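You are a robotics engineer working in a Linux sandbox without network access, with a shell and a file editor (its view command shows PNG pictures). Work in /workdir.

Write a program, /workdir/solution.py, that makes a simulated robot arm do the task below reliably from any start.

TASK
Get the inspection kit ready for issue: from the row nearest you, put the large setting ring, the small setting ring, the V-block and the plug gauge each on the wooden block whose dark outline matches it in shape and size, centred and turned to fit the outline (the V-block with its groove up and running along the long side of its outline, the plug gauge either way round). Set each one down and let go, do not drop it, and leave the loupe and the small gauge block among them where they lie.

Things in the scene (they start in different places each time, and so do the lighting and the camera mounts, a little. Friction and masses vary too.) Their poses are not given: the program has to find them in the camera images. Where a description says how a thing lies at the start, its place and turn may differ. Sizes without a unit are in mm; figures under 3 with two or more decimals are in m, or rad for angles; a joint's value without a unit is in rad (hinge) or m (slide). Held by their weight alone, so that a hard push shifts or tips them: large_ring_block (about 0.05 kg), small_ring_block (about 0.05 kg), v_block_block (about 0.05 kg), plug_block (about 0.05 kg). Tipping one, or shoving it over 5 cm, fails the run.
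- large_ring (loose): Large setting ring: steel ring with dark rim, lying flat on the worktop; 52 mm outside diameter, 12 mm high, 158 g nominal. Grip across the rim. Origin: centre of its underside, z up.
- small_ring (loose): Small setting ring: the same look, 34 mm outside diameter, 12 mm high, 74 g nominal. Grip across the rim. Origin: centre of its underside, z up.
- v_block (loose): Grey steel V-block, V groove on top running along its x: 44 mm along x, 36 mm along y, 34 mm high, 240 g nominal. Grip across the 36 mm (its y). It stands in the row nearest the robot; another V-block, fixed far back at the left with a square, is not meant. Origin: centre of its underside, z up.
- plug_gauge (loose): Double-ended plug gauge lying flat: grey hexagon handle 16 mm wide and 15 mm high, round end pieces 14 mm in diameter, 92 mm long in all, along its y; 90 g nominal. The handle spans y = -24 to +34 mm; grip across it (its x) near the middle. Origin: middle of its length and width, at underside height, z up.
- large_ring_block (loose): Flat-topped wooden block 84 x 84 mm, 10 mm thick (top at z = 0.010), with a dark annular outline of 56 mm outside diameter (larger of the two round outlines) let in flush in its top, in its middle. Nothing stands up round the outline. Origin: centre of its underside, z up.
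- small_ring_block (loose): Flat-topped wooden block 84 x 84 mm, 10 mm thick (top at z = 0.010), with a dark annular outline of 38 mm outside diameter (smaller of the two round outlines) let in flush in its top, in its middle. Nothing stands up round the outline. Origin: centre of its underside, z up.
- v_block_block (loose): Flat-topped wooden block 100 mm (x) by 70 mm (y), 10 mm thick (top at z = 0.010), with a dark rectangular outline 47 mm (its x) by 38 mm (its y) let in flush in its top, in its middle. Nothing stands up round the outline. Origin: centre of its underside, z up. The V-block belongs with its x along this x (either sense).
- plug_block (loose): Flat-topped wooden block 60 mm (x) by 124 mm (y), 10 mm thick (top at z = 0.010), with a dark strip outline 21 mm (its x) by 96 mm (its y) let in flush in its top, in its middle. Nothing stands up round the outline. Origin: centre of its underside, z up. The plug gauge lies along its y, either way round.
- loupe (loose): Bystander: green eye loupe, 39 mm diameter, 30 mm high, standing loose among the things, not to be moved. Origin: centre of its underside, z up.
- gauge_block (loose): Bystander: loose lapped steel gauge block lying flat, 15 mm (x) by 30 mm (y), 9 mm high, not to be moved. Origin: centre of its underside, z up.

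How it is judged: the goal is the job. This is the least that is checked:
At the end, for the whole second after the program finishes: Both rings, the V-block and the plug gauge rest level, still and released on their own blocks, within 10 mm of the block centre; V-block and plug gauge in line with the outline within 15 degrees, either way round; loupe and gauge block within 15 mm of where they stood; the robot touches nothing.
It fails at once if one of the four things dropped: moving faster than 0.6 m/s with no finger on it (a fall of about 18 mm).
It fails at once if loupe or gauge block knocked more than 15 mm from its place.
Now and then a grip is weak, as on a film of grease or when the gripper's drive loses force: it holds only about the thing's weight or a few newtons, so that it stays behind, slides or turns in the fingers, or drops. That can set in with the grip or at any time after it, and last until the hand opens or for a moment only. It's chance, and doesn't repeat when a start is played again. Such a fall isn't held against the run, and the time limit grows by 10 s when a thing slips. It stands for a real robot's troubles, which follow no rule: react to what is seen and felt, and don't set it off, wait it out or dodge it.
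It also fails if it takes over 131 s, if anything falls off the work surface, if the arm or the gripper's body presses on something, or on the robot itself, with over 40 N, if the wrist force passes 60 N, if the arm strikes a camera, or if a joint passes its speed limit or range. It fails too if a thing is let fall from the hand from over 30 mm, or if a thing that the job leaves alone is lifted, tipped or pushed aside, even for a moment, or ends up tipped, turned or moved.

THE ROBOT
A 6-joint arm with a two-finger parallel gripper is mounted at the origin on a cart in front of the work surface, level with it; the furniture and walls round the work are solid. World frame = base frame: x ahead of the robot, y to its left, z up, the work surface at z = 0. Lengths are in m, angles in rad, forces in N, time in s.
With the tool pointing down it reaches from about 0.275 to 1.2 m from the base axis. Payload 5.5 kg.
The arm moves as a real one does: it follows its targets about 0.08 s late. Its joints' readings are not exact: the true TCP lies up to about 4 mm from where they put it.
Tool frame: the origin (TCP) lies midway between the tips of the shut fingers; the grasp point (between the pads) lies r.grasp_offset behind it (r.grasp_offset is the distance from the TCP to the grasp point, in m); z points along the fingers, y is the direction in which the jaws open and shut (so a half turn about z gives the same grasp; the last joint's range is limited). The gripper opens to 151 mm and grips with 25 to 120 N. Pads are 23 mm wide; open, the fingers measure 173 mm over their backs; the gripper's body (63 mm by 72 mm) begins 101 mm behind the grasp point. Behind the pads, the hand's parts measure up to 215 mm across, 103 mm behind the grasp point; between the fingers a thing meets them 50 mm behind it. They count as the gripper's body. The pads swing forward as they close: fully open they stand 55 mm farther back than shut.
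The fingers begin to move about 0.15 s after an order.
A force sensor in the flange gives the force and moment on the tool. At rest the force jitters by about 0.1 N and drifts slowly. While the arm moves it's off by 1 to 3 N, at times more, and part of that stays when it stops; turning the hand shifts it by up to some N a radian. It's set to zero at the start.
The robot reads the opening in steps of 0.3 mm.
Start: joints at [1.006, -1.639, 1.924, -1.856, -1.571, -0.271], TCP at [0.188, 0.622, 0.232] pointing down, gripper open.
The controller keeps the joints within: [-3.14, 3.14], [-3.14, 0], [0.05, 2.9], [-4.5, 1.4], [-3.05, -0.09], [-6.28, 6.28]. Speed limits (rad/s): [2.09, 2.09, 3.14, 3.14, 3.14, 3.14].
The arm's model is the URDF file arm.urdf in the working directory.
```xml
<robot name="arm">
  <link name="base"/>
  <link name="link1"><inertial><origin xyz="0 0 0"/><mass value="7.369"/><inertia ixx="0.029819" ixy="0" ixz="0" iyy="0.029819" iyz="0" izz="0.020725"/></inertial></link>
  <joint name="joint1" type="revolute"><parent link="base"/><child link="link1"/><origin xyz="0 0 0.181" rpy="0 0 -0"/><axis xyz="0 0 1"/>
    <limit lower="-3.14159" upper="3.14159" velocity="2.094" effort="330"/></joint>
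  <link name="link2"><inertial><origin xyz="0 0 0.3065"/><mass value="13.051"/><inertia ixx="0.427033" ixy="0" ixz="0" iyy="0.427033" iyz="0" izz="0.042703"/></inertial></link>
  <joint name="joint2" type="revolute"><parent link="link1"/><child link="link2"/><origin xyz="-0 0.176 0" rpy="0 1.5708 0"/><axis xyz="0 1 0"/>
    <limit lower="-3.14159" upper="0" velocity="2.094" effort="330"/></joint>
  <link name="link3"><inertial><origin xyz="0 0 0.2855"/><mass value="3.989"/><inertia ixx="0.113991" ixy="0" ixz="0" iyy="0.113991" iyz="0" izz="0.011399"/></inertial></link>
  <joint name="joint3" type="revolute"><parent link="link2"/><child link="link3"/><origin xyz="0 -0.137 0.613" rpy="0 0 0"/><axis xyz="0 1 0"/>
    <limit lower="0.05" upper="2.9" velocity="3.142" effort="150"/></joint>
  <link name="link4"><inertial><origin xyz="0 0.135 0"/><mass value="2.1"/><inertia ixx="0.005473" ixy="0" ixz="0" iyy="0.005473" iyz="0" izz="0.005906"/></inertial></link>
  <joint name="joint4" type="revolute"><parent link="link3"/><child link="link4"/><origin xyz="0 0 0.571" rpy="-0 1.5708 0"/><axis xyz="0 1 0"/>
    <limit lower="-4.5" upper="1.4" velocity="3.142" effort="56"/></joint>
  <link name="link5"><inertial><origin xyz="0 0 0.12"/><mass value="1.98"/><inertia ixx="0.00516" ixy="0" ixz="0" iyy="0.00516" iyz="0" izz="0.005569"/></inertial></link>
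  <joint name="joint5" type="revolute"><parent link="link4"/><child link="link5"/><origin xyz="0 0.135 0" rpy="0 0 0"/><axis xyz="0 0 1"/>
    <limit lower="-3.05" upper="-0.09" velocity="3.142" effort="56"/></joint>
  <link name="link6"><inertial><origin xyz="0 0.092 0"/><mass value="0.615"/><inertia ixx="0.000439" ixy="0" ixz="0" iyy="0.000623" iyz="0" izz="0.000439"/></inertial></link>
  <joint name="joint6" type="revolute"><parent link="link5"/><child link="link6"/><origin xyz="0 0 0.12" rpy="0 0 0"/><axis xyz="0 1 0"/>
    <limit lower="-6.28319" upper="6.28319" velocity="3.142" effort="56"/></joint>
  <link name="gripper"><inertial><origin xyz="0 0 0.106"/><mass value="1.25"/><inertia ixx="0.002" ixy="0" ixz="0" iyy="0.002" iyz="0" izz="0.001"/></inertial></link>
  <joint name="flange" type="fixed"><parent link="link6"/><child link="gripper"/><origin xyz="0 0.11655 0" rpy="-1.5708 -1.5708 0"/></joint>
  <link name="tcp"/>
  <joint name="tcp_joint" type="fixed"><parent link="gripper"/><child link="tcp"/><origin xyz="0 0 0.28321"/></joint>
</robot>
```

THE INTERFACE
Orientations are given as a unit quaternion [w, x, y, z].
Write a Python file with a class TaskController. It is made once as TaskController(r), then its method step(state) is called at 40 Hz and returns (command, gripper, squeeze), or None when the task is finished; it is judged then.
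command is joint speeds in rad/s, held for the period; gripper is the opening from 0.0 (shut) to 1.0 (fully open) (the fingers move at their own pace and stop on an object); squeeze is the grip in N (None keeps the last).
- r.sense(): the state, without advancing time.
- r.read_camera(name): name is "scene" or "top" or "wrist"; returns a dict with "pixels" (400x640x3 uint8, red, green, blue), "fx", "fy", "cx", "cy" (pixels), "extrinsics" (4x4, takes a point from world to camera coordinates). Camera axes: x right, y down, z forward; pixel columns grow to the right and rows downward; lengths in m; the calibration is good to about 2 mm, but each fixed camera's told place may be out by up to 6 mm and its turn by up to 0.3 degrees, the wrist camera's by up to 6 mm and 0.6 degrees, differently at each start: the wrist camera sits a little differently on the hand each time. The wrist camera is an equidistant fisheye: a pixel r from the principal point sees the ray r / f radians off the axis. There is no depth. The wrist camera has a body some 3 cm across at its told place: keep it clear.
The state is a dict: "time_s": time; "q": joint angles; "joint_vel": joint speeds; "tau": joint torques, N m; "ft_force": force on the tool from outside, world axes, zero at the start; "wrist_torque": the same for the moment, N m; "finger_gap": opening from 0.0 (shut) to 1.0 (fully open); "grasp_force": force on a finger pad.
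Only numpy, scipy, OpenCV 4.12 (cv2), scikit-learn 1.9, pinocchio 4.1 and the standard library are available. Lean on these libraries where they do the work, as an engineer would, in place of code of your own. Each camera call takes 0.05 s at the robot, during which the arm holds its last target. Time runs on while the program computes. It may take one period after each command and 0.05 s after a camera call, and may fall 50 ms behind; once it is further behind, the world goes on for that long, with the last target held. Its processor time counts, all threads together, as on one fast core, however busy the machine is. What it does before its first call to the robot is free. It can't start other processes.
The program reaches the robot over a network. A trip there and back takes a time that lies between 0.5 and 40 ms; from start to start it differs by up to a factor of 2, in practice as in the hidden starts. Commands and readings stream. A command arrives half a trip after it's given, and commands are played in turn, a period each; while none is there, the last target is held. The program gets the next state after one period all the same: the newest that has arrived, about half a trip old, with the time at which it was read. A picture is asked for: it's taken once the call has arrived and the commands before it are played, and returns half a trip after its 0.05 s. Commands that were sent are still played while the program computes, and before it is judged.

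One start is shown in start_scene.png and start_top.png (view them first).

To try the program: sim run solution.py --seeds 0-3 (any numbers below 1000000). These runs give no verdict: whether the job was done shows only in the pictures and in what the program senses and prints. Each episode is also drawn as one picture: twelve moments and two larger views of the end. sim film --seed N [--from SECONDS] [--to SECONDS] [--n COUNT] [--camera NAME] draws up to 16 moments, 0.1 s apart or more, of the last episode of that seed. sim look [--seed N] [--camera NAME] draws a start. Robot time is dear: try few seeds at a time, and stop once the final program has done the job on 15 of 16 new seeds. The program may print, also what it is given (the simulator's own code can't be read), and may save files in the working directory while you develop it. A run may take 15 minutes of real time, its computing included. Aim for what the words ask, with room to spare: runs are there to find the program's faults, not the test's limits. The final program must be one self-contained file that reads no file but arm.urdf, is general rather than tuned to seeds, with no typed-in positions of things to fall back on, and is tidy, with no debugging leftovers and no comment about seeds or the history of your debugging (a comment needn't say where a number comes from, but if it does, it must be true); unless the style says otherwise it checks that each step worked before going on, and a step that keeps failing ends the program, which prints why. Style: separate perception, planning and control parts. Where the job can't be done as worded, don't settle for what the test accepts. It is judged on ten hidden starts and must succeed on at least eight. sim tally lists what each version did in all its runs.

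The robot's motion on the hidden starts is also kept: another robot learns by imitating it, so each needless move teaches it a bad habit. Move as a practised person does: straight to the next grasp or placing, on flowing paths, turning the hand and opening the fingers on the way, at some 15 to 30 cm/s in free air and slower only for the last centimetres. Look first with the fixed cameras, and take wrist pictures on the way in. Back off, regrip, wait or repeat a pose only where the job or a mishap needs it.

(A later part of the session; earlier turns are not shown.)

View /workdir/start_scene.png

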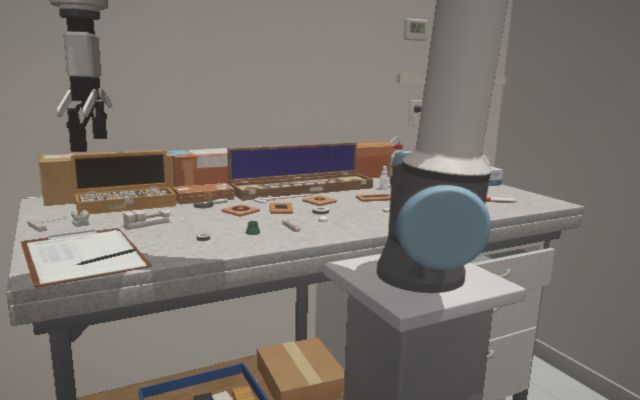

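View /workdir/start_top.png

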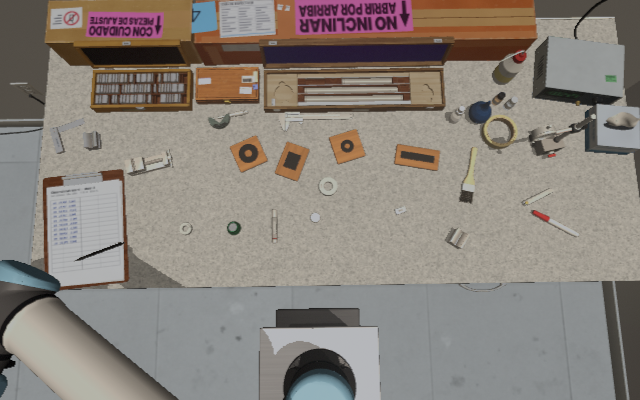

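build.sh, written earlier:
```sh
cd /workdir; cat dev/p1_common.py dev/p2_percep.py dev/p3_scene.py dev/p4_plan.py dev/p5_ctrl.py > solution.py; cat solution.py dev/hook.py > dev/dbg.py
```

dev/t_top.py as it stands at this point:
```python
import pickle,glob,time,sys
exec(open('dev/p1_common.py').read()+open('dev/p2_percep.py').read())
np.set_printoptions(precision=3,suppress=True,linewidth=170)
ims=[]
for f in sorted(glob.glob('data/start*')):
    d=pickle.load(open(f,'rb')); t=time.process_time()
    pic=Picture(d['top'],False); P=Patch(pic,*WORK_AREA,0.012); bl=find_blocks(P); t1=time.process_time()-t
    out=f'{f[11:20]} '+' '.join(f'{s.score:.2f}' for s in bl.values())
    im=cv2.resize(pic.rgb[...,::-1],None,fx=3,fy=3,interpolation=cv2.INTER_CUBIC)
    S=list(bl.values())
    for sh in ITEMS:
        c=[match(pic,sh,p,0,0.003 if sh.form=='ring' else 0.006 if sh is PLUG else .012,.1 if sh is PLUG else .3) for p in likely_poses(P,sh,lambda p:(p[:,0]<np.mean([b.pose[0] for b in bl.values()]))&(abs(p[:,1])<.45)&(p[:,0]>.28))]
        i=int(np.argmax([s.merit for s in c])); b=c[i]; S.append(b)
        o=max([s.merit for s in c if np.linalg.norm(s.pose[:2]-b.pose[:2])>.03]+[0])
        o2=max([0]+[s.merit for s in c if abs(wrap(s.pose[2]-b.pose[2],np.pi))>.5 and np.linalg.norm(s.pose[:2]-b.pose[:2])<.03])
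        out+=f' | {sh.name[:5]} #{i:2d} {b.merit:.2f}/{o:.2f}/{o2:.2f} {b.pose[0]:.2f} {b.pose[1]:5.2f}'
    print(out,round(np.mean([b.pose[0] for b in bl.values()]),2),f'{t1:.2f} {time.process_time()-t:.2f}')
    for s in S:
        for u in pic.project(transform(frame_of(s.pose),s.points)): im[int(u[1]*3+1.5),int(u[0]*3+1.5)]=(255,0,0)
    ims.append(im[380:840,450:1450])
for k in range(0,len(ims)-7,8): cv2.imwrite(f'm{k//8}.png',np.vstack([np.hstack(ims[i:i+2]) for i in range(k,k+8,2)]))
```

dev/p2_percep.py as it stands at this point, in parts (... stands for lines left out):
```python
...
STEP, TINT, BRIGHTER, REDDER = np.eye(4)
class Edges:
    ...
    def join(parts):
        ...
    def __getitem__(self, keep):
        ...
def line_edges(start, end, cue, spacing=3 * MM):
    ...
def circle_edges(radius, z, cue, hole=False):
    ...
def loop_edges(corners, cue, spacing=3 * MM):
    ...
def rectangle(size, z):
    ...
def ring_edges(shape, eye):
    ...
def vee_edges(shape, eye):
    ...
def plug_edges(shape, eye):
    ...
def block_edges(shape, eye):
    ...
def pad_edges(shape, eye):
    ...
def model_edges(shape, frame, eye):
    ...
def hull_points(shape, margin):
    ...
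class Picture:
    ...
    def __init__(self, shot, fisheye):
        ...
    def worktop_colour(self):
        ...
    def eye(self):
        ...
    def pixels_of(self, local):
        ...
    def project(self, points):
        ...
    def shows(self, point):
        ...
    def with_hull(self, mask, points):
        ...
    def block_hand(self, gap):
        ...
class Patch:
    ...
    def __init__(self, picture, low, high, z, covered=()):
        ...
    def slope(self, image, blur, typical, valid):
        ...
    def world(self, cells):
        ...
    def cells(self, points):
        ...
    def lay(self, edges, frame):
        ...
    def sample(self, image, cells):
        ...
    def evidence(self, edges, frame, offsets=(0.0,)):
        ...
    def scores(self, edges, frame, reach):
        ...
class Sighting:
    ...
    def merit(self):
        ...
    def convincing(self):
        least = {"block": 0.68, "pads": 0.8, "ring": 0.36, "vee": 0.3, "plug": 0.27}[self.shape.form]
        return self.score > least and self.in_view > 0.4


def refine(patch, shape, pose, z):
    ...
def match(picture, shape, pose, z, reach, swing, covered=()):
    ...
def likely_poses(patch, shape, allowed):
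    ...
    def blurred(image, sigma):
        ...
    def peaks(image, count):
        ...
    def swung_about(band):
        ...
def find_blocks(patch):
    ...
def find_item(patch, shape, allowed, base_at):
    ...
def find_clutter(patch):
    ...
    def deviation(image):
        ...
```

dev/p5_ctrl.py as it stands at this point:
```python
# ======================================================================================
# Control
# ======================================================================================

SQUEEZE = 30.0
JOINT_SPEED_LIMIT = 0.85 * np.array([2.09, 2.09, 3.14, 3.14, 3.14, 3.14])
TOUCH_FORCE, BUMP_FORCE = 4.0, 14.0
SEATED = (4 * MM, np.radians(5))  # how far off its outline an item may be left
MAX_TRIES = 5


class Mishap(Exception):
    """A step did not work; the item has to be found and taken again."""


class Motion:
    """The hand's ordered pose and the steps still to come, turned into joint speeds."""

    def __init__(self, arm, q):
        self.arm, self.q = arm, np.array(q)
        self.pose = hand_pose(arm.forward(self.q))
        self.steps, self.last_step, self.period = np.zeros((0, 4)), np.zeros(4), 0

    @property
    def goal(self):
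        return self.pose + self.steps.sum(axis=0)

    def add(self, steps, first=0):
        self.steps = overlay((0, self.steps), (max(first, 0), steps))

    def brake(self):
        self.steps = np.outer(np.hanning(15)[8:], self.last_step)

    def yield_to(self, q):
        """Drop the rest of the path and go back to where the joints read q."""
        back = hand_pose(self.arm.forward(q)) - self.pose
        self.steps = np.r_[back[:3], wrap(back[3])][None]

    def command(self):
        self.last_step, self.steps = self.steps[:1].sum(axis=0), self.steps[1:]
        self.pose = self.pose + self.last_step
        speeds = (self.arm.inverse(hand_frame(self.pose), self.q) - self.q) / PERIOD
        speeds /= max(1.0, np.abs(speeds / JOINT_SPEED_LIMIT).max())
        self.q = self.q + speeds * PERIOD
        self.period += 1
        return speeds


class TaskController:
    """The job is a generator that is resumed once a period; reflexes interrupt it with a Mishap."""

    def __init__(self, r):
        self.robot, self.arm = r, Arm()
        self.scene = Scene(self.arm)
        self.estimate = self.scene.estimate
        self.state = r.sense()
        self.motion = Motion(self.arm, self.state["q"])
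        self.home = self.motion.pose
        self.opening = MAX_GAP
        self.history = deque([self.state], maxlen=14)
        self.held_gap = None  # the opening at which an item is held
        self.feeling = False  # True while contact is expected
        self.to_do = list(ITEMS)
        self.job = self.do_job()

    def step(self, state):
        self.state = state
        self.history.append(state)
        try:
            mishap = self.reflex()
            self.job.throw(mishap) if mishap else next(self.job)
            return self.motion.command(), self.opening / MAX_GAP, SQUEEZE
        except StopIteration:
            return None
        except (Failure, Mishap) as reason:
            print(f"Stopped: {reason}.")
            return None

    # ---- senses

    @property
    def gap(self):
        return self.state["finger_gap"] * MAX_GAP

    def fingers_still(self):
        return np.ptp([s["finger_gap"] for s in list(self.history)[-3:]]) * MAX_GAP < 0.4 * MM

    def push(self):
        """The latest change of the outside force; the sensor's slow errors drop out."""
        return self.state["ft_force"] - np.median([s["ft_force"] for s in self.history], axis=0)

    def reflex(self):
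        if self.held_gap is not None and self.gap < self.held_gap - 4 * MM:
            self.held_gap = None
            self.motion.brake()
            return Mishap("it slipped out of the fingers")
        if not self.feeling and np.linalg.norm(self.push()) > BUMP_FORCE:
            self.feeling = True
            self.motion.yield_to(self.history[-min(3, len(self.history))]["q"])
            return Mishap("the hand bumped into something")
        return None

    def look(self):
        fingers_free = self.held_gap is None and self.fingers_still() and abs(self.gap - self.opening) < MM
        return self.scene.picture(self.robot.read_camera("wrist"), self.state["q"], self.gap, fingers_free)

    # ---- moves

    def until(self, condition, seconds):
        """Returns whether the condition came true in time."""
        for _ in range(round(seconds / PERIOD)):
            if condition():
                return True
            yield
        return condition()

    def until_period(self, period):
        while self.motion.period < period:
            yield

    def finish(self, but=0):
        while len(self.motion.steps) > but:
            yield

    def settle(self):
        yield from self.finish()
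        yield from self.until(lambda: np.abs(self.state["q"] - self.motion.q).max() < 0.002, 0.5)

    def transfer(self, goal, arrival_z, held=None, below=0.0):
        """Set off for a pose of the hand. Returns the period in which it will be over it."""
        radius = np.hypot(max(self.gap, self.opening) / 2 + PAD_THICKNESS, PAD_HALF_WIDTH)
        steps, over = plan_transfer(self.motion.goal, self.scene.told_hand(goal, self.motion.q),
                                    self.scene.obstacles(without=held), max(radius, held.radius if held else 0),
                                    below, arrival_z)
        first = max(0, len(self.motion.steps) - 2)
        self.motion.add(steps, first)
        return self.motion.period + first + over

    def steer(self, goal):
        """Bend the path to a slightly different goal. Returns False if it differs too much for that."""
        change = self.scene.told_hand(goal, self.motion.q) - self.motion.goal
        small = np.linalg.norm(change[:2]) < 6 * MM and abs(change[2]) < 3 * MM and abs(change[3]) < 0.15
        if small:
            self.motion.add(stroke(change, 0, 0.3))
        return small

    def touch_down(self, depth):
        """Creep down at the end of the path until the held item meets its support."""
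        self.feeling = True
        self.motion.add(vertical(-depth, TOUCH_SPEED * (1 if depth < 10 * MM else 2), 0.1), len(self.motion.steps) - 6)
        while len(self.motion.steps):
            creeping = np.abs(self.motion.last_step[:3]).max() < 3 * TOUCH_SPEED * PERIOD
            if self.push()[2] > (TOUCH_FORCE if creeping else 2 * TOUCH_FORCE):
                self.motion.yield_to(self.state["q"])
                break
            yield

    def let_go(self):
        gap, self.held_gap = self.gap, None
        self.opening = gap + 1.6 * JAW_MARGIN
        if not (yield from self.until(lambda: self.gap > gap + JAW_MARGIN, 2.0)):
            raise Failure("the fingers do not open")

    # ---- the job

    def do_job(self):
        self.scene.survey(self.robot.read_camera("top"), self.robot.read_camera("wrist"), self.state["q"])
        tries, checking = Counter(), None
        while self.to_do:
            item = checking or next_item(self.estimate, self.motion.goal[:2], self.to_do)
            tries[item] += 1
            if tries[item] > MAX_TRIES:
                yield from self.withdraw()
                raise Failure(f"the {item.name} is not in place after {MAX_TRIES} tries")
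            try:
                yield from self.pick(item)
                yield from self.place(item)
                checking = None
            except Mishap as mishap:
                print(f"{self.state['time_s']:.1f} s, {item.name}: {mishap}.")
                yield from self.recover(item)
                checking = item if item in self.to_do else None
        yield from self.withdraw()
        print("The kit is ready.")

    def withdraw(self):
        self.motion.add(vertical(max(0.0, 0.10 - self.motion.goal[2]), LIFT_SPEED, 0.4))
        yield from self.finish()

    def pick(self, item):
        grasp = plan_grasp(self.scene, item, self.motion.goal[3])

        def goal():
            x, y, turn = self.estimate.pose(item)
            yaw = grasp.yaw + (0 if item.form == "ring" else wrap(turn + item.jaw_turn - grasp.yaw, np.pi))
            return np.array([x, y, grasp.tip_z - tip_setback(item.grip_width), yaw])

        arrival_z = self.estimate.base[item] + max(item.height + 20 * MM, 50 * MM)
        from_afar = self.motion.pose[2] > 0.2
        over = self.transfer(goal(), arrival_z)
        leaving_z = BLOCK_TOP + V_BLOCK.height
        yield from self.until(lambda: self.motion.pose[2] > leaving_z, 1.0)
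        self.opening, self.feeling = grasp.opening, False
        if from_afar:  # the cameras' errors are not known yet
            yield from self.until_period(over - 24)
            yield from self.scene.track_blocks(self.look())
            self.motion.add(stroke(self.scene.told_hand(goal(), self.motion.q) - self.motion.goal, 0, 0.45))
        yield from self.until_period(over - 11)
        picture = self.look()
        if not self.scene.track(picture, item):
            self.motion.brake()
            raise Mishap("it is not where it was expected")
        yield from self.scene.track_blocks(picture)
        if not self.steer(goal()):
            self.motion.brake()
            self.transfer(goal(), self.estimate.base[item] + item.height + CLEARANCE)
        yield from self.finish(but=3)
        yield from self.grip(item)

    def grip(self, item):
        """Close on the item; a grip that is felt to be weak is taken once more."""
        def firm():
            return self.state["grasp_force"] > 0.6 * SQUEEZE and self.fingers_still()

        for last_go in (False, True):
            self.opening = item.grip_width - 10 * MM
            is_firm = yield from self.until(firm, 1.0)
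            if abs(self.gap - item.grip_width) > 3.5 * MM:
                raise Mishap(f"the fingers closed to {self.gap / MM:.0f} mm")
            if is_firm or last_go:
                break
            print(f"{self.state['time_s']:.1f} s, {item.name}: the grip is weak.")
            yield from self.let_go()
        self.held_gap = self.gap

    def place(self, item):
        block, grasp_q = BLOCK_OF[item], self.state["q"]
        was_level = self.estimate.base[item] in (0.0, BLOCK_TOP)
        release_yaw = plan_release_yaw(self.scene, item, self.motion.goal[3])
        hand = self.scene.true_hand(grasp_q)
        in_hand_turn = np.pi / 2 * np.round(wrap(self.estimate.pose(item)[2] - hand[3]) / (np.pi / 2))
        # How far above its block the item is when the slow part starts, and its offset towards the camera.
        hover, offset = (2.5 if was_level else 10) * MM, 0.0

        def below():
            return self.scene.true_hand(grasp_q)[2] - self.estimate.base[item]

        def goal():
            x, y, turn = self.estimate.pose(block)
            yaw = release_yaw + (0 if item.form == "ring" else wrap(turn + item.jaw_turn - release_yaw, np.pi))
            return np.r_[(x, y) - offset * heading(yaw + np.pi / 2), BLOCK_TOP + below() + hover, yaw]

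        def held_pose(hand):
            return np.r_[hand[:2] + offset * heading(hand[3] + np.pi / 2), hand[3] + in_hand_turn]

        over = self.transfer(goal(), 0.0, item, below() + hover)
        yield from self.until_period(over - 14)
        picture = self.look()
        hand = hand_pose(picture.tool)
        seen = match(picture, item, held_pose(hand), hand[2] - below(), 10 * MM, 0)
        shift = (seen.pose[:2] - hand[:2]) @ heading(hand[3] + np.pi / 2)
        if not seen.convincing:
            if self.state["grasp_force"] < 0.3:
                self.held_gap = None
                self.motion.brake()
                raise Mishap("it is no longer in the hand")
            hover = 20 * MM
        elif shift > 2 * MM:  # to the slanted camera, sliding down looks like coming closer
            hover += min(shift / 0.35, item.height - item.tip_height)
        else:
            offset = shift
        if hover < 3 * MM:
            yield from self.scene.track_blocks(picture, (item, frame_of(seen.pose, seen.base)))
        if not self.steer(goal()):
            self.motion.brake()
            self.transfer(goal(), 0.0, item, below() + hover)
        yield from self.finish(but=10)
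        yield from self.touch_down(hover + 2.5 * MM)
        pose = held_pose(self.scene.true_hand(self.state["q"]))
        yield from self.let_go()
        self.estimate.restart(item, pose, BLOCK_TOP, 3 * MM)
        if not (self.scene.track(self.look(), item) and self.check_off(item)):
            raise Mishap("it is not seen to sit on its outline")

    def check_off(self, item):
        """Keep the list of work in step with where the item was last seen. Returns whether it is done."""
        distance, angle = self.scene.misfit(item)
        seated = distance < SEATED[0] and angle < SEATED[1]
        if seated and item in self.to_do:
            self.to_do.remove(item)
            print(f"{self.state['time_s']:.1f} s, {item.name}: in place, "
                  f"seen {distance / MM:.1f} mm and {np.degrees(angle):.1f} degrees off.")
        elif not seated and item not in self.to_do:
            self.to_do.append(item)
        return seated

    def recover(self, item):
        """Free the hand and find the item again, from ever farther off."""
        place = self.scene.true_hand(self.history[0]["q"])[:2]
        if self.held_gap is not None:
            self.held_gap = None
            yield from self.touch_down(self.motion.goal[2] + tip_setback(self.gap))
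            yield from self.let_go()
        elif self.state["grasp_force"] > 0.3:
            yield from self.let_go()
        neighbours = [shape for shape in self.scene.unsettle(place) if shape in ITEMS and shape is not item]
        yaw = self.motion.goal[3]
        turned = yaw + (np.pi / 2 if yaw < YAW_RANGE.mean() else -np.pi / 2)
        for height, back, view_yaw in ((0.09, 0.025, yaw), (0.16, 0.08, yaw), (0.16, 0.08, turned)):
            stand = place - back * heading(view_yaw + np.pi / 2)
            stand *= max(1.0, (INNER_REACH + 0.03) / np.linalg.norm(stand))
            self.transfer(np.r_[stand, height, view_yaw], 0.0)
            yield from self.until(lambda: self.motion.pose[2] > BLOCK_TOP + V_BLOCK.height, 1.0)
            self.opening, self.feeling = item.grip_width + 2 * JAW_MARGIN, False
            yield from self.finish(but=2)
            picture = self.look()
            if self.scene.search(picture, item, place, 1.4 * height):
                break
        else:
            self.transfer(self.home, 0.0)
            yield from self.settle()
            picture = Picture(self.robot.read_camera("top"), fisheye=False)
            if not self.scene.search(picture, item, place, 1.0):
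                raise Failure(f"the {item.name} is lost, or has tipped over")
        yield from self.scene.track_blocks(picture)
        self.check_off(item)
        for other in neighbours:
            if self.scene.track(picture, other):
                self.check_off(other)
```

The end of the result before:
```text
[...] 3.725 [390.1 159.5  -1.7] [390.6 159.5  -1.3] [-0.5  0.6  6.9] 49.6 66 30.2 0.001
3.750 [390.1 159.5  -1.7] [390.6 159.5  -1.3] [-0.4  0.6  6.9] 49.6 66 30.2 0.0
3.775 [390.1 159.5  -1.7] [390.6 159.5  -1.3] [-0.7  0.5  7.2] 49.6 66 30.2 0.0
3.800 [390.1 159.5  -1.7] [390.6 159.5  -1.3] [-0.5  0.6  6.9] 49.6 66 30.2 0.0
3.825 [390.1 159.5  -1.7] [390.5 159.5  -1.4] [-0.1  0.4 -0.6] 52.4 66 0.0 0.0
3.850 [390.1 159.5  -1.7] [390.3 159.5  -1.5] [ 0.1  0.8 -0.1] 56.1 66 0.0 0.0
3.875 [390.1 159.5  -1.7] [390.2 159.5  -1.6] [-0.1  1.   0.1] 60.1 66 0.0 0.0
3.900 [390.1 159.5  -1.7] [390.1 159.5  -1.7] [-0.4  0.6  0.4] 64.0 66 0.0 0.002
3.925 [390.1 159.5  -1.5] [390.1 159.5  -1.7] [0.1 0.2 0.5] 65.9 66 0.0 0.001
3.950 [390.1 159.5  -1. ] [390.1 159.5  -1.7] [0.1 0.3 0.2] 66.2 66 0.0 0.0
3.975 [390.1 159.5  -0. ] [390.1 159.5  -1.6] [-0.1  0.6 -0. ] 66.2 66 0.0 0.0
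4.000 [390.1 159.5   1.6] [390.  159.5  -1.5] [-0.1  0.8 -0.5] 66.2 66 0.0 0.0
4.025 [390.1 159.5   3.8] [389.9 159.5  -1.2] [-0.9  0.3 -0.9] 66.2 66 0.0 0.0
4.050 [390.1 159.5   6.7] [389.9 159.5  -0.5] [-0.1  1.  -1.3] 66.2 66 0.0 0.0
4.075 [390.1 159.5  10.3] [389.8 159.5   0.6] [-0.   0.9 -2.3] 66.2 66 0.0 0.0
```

```bash
cd /workdir; python3 - <<'E'
s=open('dev/p2_percep.py').read()
s=s.replace('"pads": 0.8, "ring": 0.36, "vee": 0.3, "plug": 0.27','"pads": 0.85, "ring": 0.26, "vee": 0.26, "plug": 0.22')
open('dev/p2_percep.py','w').write(s)
s=open('dev/p5_ctrl.py').read()
s=s.replace('''            self.opening = item.grip_width - 10 * MM
            is_firm = yield from self.until(firm, 1.0)
            if abs(self.gap - item.grip_width) > 3.5 * MM:''','''            while self.opening > item.grip_width - 10 * MM:
                self.opening -= CLOSING_SPEED * PERIOD * (1 if abs(self.opening - item.grip_width) < 5 * MM else 3)
                yield
            self.feeling = True  # the pads swing forward and press the item onto the worktop
            is_firm = yield from self.until(firm, 0.7)
            if not -5 * MM < self.gap - item.grip_width < 3 * MM:''')
s=s.replace("SQUEEZE = 30.0\n","SQUEEZE = 30.0\nCLOSING_SPEED = 0.05\n")
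s=s.replace('''        yield from self.until_period(over - 14)
''','''        yield from self.until_period(self.motion.period + 12)
        self.feeling = False
        yield from self.until_period(over - 14)
''')
s=s.replace("over - 11)","over - 7)").replace("item.height + 20 * MM, 50","item.height + 25 * MM, 50")
s=s.replace('''        yield from self.scene.track_blocks(picture)
        if not self.steer(goal()):
            self.motion.brake()
            self.transfer(goal(), self.estimate.base[item] + item.height + CLEARANCE)
        yield from self.finish(but=3)''','''        if not self.steer(goal()):
            self.motion.brake()
            self.transfer(goal(), self.estimate.base[item] + item.height + CLEARANCE)
        yield from self.scene.track_blocks(picture)
        self.steer(goal())
        yield from self.finish(but=5)''')
open('dev/p5_ctrl.py','w').write(s)
E
cat >> dev/hook.py <<'E'
    def do_job(s):
        yield from super().do_job()
        if TOUCH:
            s.opening=0.02; p=s.motion.goal.copy(); o=s.scene.obstacles()
            c=[np.array([x,y]) for x in (.36,.4,.45,.5) for y in np.arange(-.3,.3,.03)]
            c=min((a for a in c if np.linalg.norm(o[:,:2]-a,axis=1).min()>.05),key=lambda a:np.linalg.norm(a-p[:2]))
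            s.transfer(np.r_[c,.004,p[3]],0.03); yield from s.finish(but=10); yield from s.touch_down(.009)
            print('ZERR(est tip z at touch) mm',round((s.scene.true_hand(s.state['q'])[2]+tip_setback(s.gap))*1e3,2),'told',round((s.arm.forward(s.state['q'])[2,3]+tip_setback(s.gap))*1e3,2))
            yield from s.withdraw()
TOUCH=True
E
sh dev/build.sh; sim run dev/dbg.py --seeds 1; python3 dev/show.py
```

```text
seed 1: ran (25.93 s, 0.54 s of it while the program computed)
  peaks (forces smoothed over 0.04 s; joint_speed as a share of its limit): {'wrist_N': 12.74, 'joint_speed': 0.56}
  printed:
    6.7 s, large ring: in place, seen 0.1 mm and 0.0 degrees off.
    11.4 s, small ring: in place, seen 0.2 mm and 0.0 degrees off.
    15.4 s, V-block: in place, seen 1.2 mm and 0.4 degrees off.
    20.9 s, plug gauge: in place, seen 0.3 mm and 0.2 degrees off.
    The kit is ready.
    ZERR(est tip z at touch) mm 1.13 told 0.4
    log 100301105
seed 1 drawn, picture: /workdir/pics/film_41_1.png
1 run
0 2.2
     fingertips           0.82 1.00 False [-5.6 -2.1 -0.5] 12
     plug gauge's block   0.86 1.00 True [ -3.7 -15.1   0. ] 25
     small ring's block   0.86 1.00 True [ 0.5 -1.9 -0.3] 8
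     V-block's block      0.88 1.00 True [-0.4 -1.  -0.2] 4
1 2.67
     fingertips           0.97 1.00 True [-3.8  4.5  0.2] 12
     large ring           0.59 0.90 True [-1.6  0.6  0. ] 8
     small ring's block   0.80 1.00 True [-0.5  0.7  0.1] 4
     V-block's block      0.84 1.00 True [-0.1  0.2  0.2] 4
2 5.58
     large ring           0.63 0.67 True [ 0.1 -0.   0. ] 10
     V-block's block      0.86 0.95 True [-0.5  1.8  0.3] 4
3 6.73
     large ring           0.75 0.84 True [-0.  -0.2  0. ] 13
4 7.68
     fingertips           0.97 1.00 True [-0.  -0.   0.1] 12
     small ring           0.55 1.00 True [-0.1  0.7  0. ] 8
     large ring's block   0.82 0.28 False [-1.3  1.1 -0.1] 4
5 10.23
     small ring           0.54 0.61 True [ 0.2 -0.2  0. ] 10
     small ring's block   0.76 1.00 True [-0.1  0.   0.1] 4
6 11.42
     small ring           0.74 0.83 True [-0.  -0.1  0. ] 13
7 12.34
     fingertips           0.96 1.00 True [ 0.1 -0.1  0.1] 12
     V-block              0.53 1.00 True [ 0.5 -1.   0.6] 8
     small ring's block   0.85 0.28 False [-0.   2.1 -0.6] 4
     plug gauge's block   0.88 1.00 True [-0.5  0.7  0. ] 4
     V-block's block      0.84 1.00 True [-0.2  0.2  0. ] 4
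8 14.27
     V-block              0.46 0.44 True [ 0.1 -1.  -1. ] 10
     small ring's block   0.81 0.46 True [ 1.4 -0.6 -0.2] 4
     V-block's block      0.85 0.53 True [-0.1  0.3 -0.1] 4
     large ring's block   0.71 0.24 False [0.8 3.2 0.1] 4
9 15.44
     V-block              0.61 0.63 True [-1.  -0.1 -0.5] 13
10 16.62
     fingertips           0.97 1.00 True [-0.1 -0.4  0.7] 12
     plug gauge           0.42 0.90 True [-0.1  0.8  0.4] 8
     V-block's block      0.76 0.38 False [ 0.4  0.4 -0. ] 4
     large ring's block   0.81 0.27 False [-0.6  2.1  0.3] 4
11 19.65
     plug gauge           0.55 0.44 True [-0.   0.1 -0.4] 10
     plug gauge's block   0.85 0.79 True [ 0.5 -0.4 -0.1] 4
12 20.85
     plug gauge           0.64 0.68 True [ 0.3 -0.1  0.2] 13
```

View /workdir/m.png

View /workdir/m2.png

View /workdir/pics/film_41_1.png

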